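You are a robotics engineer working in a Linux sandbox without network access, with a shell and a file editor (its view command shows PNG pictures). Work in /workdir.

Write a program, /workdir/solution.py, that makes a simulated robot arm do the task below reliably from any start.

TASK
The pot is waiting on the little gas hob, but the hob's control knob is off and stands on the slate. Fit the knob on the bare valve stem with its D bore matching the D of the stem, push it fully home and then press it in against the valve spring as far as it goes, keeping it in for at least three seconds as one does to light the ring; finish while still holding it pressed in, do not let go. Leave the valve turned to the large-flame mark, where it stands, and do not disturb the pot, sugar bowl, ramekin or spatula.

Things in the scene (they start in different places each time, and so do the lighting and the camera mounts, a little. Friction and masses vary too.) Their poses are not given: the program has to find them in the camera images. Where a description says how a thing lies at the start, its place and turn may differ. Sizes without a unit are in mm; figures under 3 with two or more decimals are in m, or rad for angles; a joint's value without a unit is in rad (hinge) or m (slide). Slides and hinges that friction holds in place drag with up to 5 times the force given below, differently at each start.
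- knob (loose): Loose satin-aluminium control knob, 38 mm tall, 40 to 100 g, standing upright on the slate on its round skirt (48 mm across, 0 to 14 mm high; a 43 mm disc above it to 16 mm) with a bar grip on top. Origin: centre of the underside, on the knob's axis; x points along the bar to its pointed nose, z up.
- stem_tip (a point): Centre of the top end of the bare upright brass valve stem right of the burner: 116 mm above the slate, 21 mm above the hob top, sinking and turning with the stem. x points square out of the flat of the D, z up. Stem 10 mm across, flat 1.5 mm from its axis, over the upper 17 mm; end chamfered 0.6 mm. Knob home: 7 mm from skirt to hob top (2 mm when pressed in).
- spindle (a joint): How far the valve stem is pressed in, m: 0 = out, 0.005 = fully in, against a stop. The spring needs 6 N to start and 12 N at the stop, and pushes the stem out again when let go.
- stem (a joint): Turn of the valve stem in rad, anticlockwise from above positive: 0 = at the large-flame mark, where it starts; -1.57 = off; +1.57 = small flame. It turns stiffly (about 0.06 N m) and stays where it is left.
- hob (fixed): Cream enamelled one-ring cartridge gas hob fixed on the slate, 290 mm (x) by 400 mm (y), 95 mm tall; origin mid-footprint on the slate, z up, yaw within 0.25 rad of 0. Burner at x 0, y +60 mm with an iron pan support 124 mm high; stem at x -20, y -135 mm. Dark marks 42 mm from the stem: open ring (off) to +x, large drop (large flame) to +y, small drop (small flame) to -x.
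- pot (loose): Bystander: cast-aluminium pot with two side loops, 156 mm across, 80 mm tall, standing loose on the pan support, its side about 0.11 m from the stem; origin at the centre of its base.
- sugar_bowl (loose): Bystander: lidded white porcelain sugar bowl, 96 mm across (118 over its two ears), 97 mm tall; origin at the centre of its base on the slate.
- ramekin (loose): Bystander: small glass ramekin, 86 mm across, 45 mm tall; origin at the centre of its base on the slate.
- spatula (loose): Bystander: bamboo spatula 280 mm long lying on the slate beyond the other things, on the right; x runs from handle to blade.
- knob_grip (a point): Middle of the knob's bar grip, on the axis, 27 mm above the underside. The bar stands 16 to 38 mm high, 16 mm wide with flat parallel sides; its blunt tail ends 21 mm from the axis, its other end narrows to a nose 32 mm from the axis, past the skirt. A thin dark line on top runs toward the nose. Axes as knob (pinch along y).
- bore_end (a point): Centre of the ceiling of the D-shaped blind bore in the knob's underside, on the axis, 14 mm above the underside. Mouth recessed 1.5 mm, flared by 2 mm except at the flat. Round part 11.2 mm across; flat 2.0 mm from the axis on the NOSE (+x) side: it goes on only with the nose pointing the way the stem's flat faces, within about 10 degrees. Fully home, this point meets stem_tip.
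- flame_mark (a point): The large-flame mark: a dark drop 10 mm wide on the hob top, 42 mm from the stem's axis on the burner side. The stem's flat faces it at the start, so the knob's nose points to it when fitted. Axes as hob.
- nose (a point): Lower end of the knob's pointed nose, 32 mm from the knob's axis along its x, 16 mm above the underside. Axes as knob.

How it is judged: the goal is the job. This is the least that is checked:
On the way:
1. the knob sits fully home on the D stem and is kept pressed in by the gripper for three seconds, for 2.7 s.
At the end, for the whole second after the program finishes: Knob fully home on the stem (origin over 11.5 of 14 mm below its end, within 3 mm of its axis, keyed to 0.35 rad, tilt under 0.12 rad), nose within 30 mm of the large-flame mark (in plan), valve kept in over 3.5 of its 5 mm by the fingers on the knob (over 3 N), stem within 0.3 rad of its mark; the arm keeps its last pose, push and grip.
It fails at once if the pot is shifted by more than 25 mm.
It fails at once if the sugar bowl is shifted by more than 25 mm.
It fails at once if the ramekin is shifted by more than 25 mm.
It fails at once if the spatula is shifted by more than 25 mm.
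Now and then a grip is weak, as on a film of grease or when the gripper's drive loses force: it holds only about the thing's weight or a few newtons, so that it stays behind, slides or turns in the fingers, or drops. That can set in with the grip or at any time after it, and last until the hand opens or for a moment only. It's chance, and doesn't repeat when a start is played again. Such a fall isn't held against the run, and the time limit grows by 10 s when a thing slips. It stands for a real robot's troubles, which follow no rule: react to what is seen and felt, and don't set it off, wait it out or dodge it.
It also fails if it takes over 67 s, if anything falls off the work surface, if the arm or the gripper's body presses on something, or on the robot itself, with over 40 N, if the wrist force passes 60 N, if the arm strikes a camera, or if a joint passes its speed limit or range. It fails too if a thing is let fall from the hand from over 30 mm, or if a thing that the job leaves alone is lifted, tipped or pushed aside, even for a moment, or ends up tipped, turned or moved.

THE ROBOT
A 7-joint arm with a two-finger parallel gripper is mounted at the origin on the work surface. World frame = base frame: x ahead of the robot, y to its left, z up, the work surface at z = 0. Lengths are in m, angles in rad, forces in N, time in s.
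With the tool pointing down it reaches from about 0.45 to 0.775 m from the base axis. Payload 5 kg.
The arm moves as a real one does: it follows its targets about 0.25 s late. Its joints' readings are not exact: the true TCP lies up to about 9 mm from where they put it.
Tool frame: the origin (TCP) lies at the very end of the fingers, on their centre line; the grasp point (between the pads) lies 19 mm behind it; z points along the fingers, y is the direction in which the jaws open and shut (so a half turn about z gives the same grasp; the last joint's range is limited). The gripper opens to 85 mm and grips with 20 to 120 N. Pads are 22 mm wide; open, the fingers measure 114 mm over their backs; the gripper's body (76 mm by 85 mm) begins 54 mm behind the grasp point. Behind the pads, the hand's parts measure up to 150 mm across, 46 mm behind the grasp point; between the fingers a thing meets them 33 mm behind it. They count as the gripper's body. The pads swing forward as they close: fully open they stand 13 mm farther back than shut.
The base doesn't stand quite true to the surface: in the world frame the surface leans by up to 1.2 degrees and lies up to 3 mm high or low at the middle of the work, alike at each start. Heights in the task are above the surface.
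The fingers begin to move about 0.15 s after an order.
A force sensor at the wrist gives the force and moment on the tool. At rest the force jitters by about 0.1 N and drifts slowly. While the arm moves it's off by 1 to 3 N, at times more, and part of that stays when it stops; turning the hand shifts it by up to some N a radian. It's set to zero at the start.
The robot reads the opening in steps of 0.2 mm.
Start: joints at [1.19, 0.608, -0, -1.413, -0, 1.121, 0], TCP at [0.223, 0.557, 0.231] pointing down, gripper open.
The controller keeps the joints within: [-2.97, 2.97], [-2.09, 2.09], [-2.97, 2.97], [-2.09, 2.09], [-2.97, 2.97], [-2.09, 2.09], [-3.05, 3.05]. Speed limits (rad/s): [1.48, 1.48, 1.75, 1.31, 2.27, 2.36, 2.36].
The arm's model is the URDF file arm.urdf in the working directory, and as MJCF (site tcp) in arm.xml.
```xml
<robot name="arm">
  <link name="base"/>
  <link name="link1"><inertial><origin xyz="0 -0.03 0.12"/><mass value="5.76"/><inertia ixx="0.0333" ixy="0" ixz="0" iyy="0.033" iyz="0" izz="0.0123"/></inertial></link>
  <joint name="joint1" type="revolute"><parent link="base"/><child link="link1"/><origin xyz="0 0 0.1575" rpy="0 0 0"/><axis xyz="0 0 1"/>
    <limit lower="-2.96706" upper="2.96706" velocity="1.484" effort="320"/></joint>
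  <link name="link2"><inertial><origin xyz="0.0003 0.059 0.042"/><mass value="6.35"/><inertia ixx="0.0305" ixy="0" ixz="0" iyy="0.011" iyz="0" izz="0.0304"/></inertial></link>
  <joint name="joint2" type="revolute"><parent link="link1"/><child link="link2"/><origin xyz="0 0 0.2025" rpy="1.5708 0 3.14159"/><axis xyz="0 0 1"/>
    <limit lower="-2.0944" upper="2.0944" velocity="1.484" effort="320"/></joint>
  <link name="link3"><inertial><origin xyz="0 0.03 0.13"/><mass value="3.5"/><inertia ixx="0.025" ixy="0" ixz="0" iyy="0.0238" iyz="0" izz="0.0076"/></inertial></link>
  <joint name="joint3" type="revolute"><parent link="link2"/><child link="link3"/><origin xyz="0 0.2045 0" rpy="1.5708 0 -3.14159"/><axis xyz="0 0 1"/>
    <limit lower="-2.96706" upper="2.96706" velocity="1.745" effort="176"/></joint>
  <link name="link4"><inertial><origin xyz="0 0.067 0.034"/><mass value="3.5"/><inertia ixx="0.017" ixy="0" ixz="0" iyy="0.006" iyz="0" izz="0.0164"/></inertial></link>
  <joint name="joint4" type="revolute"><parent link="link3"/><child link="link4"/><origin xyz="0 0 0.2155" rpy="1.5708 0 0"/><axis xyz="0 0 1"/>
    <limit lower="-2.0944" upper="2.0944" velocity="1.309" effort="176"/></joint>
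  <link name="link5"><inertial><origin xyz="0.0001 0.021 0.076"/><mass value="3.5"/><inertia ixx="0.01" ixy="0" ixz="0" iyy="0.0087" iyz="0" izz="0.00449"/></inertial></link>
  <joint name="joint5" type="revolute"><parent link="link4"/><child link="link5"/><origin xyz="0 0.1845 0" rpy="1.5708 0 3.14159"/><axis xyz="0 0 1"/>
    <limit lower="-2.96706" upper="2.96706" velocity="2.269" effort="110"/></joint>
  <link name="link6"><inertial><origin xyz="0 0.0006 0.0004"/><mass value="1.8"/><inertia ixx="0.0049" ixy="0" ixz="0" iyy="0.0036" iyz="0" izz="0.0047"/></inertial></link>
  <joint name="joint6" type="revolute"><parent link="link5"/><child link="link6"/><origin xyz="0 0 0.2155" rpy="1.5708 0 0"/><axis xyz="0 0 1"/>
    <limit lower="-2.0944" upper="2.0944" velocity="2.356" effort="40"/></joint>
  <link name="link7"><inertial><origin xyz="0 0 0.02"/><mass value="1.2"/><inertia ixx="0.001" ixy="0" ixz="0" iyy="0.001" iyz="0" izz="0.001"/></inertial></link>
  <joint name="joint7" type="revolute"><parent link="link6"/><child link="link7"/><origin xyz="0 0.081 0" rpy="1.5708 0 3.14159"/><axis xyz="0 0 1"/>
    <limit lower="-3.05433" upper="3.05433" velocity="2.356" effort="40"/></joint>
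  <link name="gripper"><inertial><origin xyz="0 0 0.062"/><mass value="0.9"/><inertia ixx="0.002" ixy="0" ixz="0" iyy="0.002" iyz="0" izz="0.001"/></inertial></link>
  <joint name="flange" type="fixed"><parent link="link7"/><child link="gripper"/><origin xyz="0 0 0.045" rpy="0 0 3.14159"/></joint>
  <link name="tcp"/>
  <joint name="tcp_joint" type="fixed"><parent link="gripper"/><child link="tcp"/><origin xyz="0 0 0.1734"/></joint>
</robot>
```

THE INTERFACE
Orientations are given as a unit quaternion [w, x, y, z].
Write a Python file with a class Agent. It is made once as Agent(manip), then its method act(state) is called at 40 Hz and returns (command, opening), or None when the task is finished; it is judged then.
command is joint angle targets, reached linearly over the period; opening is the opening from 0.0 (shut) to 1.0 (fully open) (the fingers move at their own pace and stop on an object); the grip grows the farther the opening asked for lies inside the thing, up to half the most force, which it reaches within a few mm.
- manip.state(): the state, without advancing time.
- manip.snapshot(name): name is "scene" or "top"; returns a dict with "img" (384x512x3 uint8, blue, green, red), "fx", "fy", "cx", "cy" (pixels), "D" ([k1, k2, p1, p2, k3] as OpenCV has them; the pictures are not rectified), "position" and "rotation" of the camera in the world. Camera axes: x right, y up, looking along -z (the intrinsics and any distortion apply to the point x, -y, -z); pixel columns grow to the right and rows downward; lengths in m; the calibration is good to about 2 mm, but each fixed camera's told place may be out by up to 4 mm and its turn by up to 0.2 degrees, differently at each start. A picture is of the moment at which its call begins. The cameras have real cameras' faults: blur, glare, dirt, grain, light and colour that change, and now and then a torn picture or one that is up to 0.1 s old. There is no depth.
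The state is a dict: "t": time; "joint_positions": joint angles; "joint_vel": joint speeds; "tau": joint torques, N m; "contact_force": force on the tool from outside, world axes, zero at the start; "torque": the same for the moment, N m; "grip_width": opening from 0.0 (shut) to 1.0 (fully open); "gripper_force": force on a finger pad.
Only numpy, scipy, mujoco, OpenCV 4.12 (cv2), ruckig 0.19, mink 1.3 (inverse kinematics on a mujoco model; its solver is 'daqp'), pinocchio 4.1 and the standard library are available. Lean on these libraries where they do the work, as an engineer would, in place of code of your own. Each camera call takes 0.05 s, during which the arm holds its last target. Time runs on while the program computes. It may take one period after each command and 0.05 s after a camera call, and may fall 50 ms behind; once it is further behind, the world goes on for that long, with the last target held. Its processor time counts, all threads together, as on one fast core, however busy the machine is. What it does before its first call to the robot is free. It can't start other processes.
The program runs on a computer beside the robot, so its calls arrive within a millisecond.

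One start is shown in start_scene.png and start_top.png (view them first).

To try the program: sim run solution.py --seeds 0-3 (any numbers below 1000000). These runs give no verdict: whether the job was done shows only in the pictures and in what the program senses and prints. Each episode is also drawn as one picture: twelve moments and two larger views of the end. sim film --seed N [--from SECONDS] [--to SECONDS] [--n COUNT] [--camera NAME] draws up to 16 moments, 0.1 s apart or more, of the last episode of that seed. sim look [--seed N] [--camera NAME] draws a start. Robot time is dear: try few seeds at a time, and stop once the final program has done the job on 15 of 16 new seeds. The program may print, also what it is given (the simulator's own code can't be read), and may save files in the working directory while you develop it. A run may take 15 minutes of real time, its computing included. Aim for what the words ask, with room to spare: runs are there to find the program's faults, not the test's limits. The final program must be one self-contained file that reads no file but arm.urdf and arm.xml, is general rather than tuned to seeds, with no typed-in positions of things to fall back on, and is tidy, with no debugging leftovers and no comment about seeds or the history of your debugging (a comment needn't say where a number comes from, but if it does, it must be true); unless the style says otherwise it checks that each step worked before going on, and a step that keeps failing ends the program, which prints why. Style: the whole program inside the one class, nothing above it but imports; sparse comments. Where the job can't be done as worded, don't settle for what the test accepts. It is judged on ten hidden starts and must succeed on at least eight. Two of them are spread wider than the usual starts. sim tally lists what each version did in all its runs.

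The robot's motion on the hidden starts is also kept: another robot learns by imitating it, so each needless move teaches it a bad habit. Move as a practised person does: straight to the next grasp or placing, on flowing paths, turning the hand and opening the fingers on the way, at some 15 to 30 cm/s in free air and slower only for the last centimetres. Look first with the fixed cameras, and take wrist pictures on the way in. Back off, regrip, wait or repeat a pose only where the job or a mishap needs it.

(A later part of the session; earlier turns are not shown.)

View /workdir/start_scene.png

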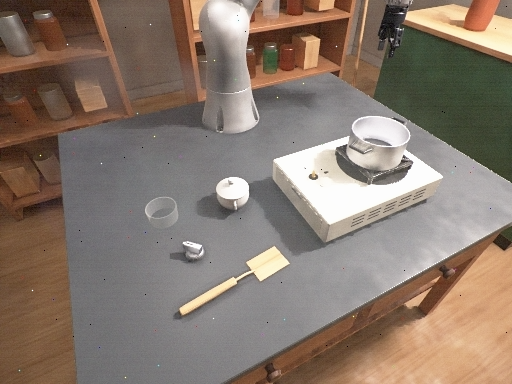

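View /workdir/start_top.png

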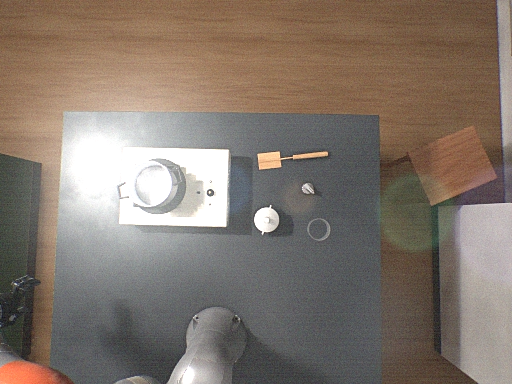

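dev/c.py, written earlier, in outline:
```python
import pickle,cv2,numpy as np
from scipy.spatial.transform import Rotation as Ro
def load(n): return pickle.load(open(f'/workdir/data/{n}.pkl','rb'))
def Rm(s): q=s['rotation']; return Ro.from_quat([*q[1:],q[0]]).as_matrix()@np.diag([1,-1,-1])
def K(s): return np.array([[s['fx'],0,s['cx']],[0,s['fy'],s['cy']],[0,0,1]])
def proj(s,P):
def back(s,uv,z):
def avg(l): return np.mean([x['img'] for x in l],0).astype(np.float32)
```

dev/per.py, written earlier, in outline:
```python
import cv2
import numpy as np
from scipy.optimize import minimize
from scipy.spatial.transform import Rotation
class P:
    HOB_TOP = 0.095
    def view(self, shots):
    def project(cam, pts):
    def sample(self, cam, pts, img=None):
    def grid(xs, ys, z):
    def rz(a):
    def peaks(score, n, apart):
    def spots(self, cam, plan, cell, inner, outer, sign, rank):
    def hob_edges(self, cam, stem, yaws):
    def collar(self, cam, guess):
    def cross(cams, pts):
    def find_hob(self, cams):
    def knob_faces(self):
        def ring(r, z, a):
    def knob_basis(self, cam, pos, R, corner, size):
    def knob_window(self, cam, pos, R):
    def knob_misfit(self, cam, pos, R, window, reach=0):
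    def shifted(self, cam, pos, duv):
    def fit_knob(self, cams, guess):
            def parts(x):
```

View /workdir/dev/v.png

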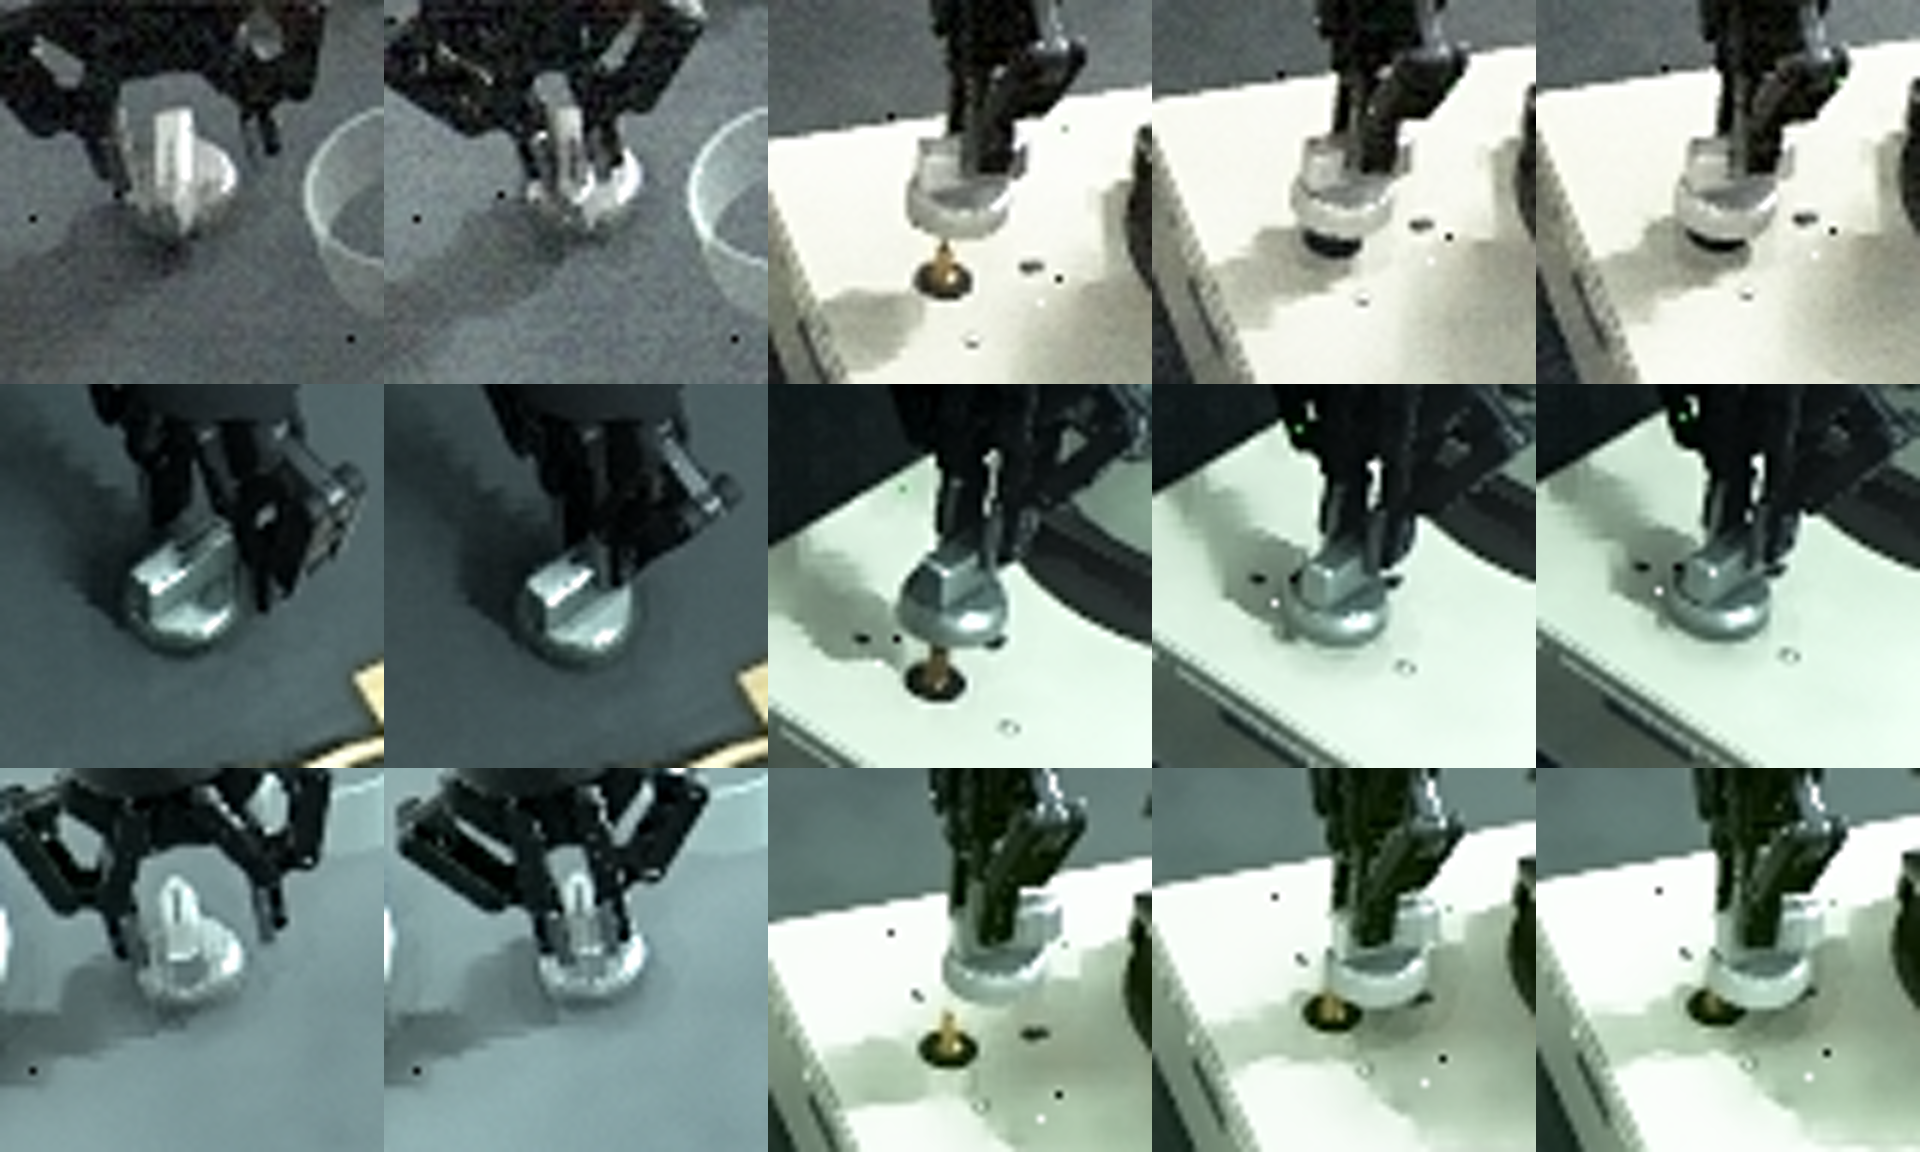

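```bash
cd /workdir; cat > dev/t3.py <<'E'
import sys,time; sys.path.insert(0,'dev')
from c import *; from per import P
np.set_printoptions(precision=4,suppress=True,linewidth=200)
p=P(); p.knob_faces()
def hand_parts(width):
    h=width*500
    tip=57.2-np.sqrt(57.5**2-(h-5.7)**2)
    swing=np.radians(40)-np.arcsin((h-5.7)/57.5)-0.119
    ky,kb=30.6+31.7*np.cos(swing),107.7-31.7*np.sin(swing)
    parts=[(11,[(h,tip),(h+7.5,tip),(h+7.5,tip+38),(h,tip+38)]),
           (8,[(h+7,tip+19),(h+14,tip+21),(h+31,tip+48),(h+25,tip+57),(h+3,tip+48)]),
           (10,[(h+20,tip+50),(h+31,tip+48),(ky+8,kb),(ky-5,kb+5)]),
           (18,[(h+2,tip+43),(h+12,tip+43),(19,102),(7,102)]),
           (8,[(ky,kb-6),(ky+5,kb+6),(30,114),(30,100)]),
           (34,[(0,88),(25,88),(42,108),(38,165),(0,165)])]
    return [[np.array([(x*w,side*y,b) for x in(-1,1) for y,b in o])/1000 for w,o in parts] for side in(-1,1)]
rows=[]
for f in sys.argv[1:]:
    L,D=pickle.load(open(f,'rb')); r=[]; ref=p.view(D['start']['scene'])
    for k,w in(('start',.085),('open',.0492),('grip',.016),('hover',.016)):
        cam=p.view(D[k]['scene']); tcp=D[k]['tcp']; R=D[k]['R']@np.diag([1,-1,-1])
        c=np.round(p.project(cam,tcp+[0,0,.04])).astype(int); H=40; corner=c-H
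        lab=np.zeros((81*4,81*4),np.uint8)
        for side in hand_parts(w):
            for v in side:
                uv=(p.project(cam,v@R.T+tcp)-corner+.5)*4-.5
                cv2.fillConvexPoly(lab,cv2.convexHull(np.int32(np.round(uv*16))),255,8,4)
        m=cv2.resize(lab.astype(np.float32),(81,81),interpolation=cv2.INTER_AREA)
        g=lambda im:cv2.getRectSubPix(im,(101,101),tuple(c.astype(float)))
        I,I0=g(cam['img']),g(ref['img'])
        F=-np.log(np.minimum(I,np.percentile(I,60))+5)
        hp=lambda a:cv2.GaussianBlur(a,(0,0),.7)-cv2.GaussianBlur(a,(0,0),2.5)
        S=cv2.matchTemplate(hp(F),hp(m),cv2.TM_CCOEFF_NORMED); _,s,_,at=cv2.minMaxLoc(S); d=np.array(at)-10
        print(f,k,d,round(s,2))
        im=cv2.getRectSubPix(cam['img'],(81,81),tuple((c+d).astype(float))); im=np.uint8(255*(im/im.max())**.6)
        im=cv2.cvtColor(cv2.resize(im,None,fx=6,fy=6,interpolation=cv2.INTER_CUBIC),8)
        cs,_=cv2.findContours(cv2.resize(lab,(486,486),interpolation=0),cv2.RETR_LIST,1); cv2.drawContours(im,cs,-1,(0,0,255),1); r.append(im)
    rows.append(np.hstack(r))
cv2.imwrite('dev/v.png',np.vstack(rows))
E
python dev/t3.py data/run*.pkl
```

View /workdir/dev/v.png

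```text
data/run_5105_38.pkl start [  4 -10] 0.17
data/run_5105_38.pkl open [ 3 -1] 0.29
data/run_5105_38.pkl grip [3 0] 0.24
data/run_5105_38.pkl hover [ 4 -3] 0.18
data/run_5249_38.pkl start [ 1 -4] 0.24
data/run_5249_38.pkl open [-1 -5] 0.18
data/run_5249_38.pkl grip [ 2 -2] 0.22
data/run_5249_38.pkl hover [ 4 -5] 0.19
data/run_5804_626.pkl start [ 0 -2] 0.2
data/run_5804_626.pkl open [ 6 -1] 0.33
data/run_5804_626.pkl grip [ 6 -2] 0.32
data/run_5804_626.pkl hover [ 2 -2] 0.22
```

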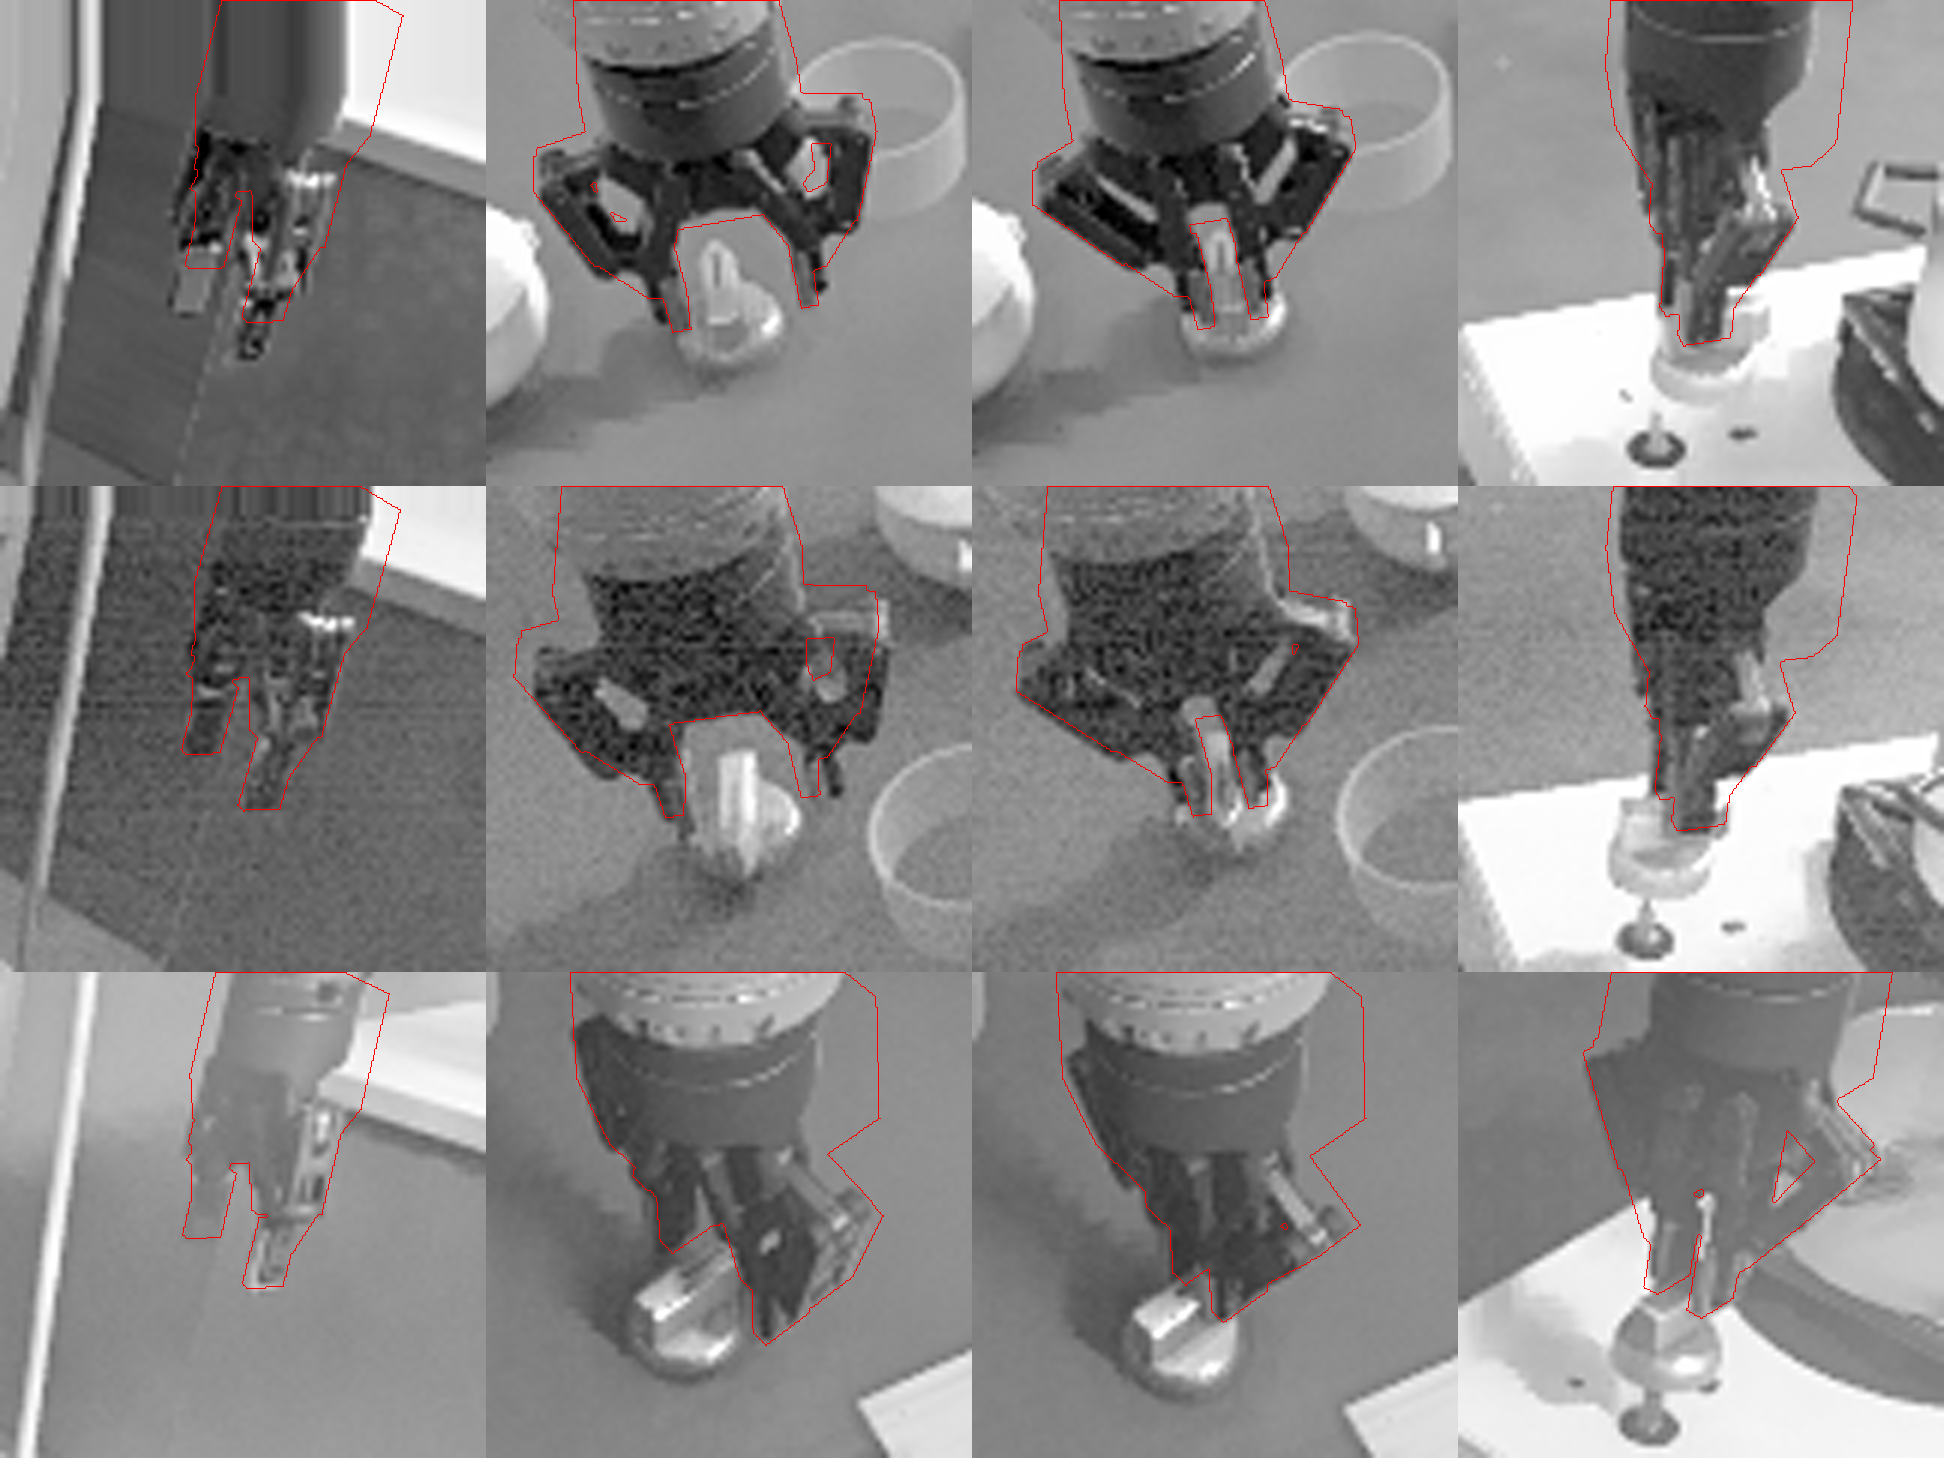

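```bash
cd /workdir; cat > dev/t4.py <<'E'
import sys,time,glob; sys.path.insert(0,'dev')
from c import *; from per import P
np.set_printoptions(precision=1,suppress=True,linewidth=200)
p=P()
X0=np.array([7.5, 8,7,19,14,21,31,48,25,55,3,48, 10,20,50,31,48,8,0,-5,5, 18,3,44,11,44,18,102,8,102, 8,-6,5,6, 18,22,88,40,108,37.5,112],float)
def hand_parts(op,X):
    a=-0.1+0.8*op
    h,tip=5.7+57.5*np.sin(a),57.2-57.5*np.cos(a)
    ky,kb=30.6+31.7*np.cos(0.58-a),107.7-31.7*np.sin(0.58-a)
    o=np.array([h,tip]); k=np.array([ky,kb])
    parts=[(11,o+[(0,0),(X[0],0),(X[0],38),(0,38)]),
           (X[1],o+X[2:12].reshape(-1,2)),
           (X[12],np.r_[o+X[13:17].reshape(-1,2),k+X[17:21].reshape(-1,2)]),
           (X[21],np.r_[o+X[22:26].reshape(-1,2),X[26:30].reshape(-1,2)]),
           (X[30],[k+(0,X[31]),k+X[32:34],(30,114),(30,102)]),
           (X[34],[(0,X[36]),(X[35],X[36]),(X[37],X[38]),(0,X[38]+10)])]
    t=np.arange(16)*np.pi/8
    return [np.array([(x*w,side*y,b) for x in(-1,1) for y,b in o])/1000 for w,o in parts for side in(-1,1)]+[np.array([(X[39]*np.cos(u),X[39]*np.sin(u),b) for u in t for b in(X[40],170)])/1000]
S=[]
for f in sorted(glob.glob(sys.argv[1])):
    L,D=pickle.load(open(f,'rb')); ref=p.view(D['start']['scene'])
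    for k,w in(('open',.58),('pre',None),('grip',.175),('hover',.175)):
        if k not in D: continue
        cam=p.view(D[k]['scene']); tcp=D[k]['tcp']; R=D[k]['R']@np.diag([1,-1,-1]); w=w or D[k]['w']
        c=np.round(p.project(cam,tcp+[0,0,.05])).astype(int)
        g=lambda im:cv2.getRectSubPix(im,(111,111),tuple(c.astype(float)))
        d=np.log(cv2.GaussianBlur(ref['img'],(0,0),.6)+5)-np.log(cv2.GaussianBlur(cam['img'],(0,0),.6)+5); d=g(d-np.median(d))
        cap=np.percentile(abs(d),85)
        F=np.minimum(abs(d),cap)/cap
        S.append((cam,tcp,R,w,c,F,k))
def score(s,X,show=False):
    cam,tcp,R,w,c,F,k=s; corner=c-45
    lab=np.zeros((91*4,91*4),np.uint8)
    for v in hand_parts(w,X):
        uv=(p.project(cam,v@R.T+tcp)-corner+.5)*4-.5
        cv2.fillConvexPoly(lab,cv2.convexHull(np.int32(np.round(uv*16))),255,8,4)
    m=cv2.resize(lab,(91,91),interpolation=cv2.INTER_AREA).astype(np.float32)/255
    T=cv2.GaussianBlur(m,(0,0),.6)-cv2.GaussianBlur(m,(0,0),2.)
    cut=int(p.project(cam,tcp+[0,0,.135])[1]-corner[1]); T[:max(cut,0)]=0
    M=cv2.matchTemplate(F,T,cv2.TM_CCORR)/np.sqrt((T*T).sum()); M=cv2.resize(M,None,fx=5,fy=5,interpolation=cv2.INTER_CUBIC); _,sc,_,at=cv2.minMaxLoc(M); d=(np.array(at)-2)/5-10
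    if not show: return sc
    print(k,d,round(sc,2),round(sc/np.sqrt((T*T).sum()),2))
    im=cv2.getRectSubPix(F,(91,91),tuple(55+d)); im=np.uint8(255*(1-im))
    im=cv2.cvtColor(cv2.resize(im,(364,364),interpolation=cv2.INTER_CUBIC),8)
    cs,_=cv2.findContours(lab,cv2.RETR_LIST,1); cv2.drawContours(im,cs,-1,(0,0,255),1); return im
X=X0.copy(); cost=lambda X:-np.mean([score(s,X) for s in S])+1.5e-4*((X-X0)**2).sum()
b=cost(X); print(b)
for st in(3,2,2,1,1):
    for i in range(len(X)):
        for d in(st,-st):
            Y=X.copy(); Y[i]+=d; c=cost(Y)
            if c<b: X,b=Y,c; break
    print(b)
print(X0);print(X.tolist())
ims=[score(s,X,True) for s in S]; ims+=[ims[0]*0]*(-len(ims)%5)
cv2.imwrite('dev/v.png',np.vstack([np.hstack(ims[i:i+5]) for i in range(0,len(ims),5)]))
E
time OMP_NUM_THREADS=1 python dev/t4.py 'data/run*.pkl'
```

View /workdir/dev/v.png

```text
-6.385112179650201
-7.213306633080377
-7.509786897616917
-7.631901944817437
-7.744042149013943
-7.7768846672058105
[  7.5   8.    7.   19.   14.   21.   31.   48.   25.   55.    3.   48.   10.   20.   50.   31.   48.    8.    0.   -5.    5.   18.    3.   44.   11.   44.   18.  102.    8.  102.    8.   -6.    5.
   6.   18.   22.   88.   40.  108.   37.5 112. ]
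[10.5, 4.0, 7.0, 19.0, 11.0, 23.0, 26.0, 52.0, 20.0, 59.0, 2.0, 51.0, 13.0, 16.0, 45.0, 29.0, 43.0, 7.0, -3.0, -3.0, 4.0, 15.0, 3.0, 40.0, 12.0, 41.0, 20.0, 103.0, 3.0, 96.0, 6.0, -15.0, 2.0, 1.0, 12.0, 26.0, 79.0, 41.0, 108.0, 35.5, 121.0]
open [ 2.8 -0.2] 12.18 1.81
grip [ 3.  -0.4] 9.68 1.55
hover [ 3.2 -2.6] 7.29 1.49
open [ 1.  -1.6] 8.08 1.21
grip [ 1.  -1.8] 6.39 1.01
hover [ 2.8 -4.6] 6.54 1.33
open [ 3.4 -1.2] 6.56 1.24
grip [ 3.6 -0.6] 6.94 1.4
hover [ 2.8 -2.4] 7.24 1.21

real	0m5.336s
user	0m5.140s
sys	0m0.125s
```

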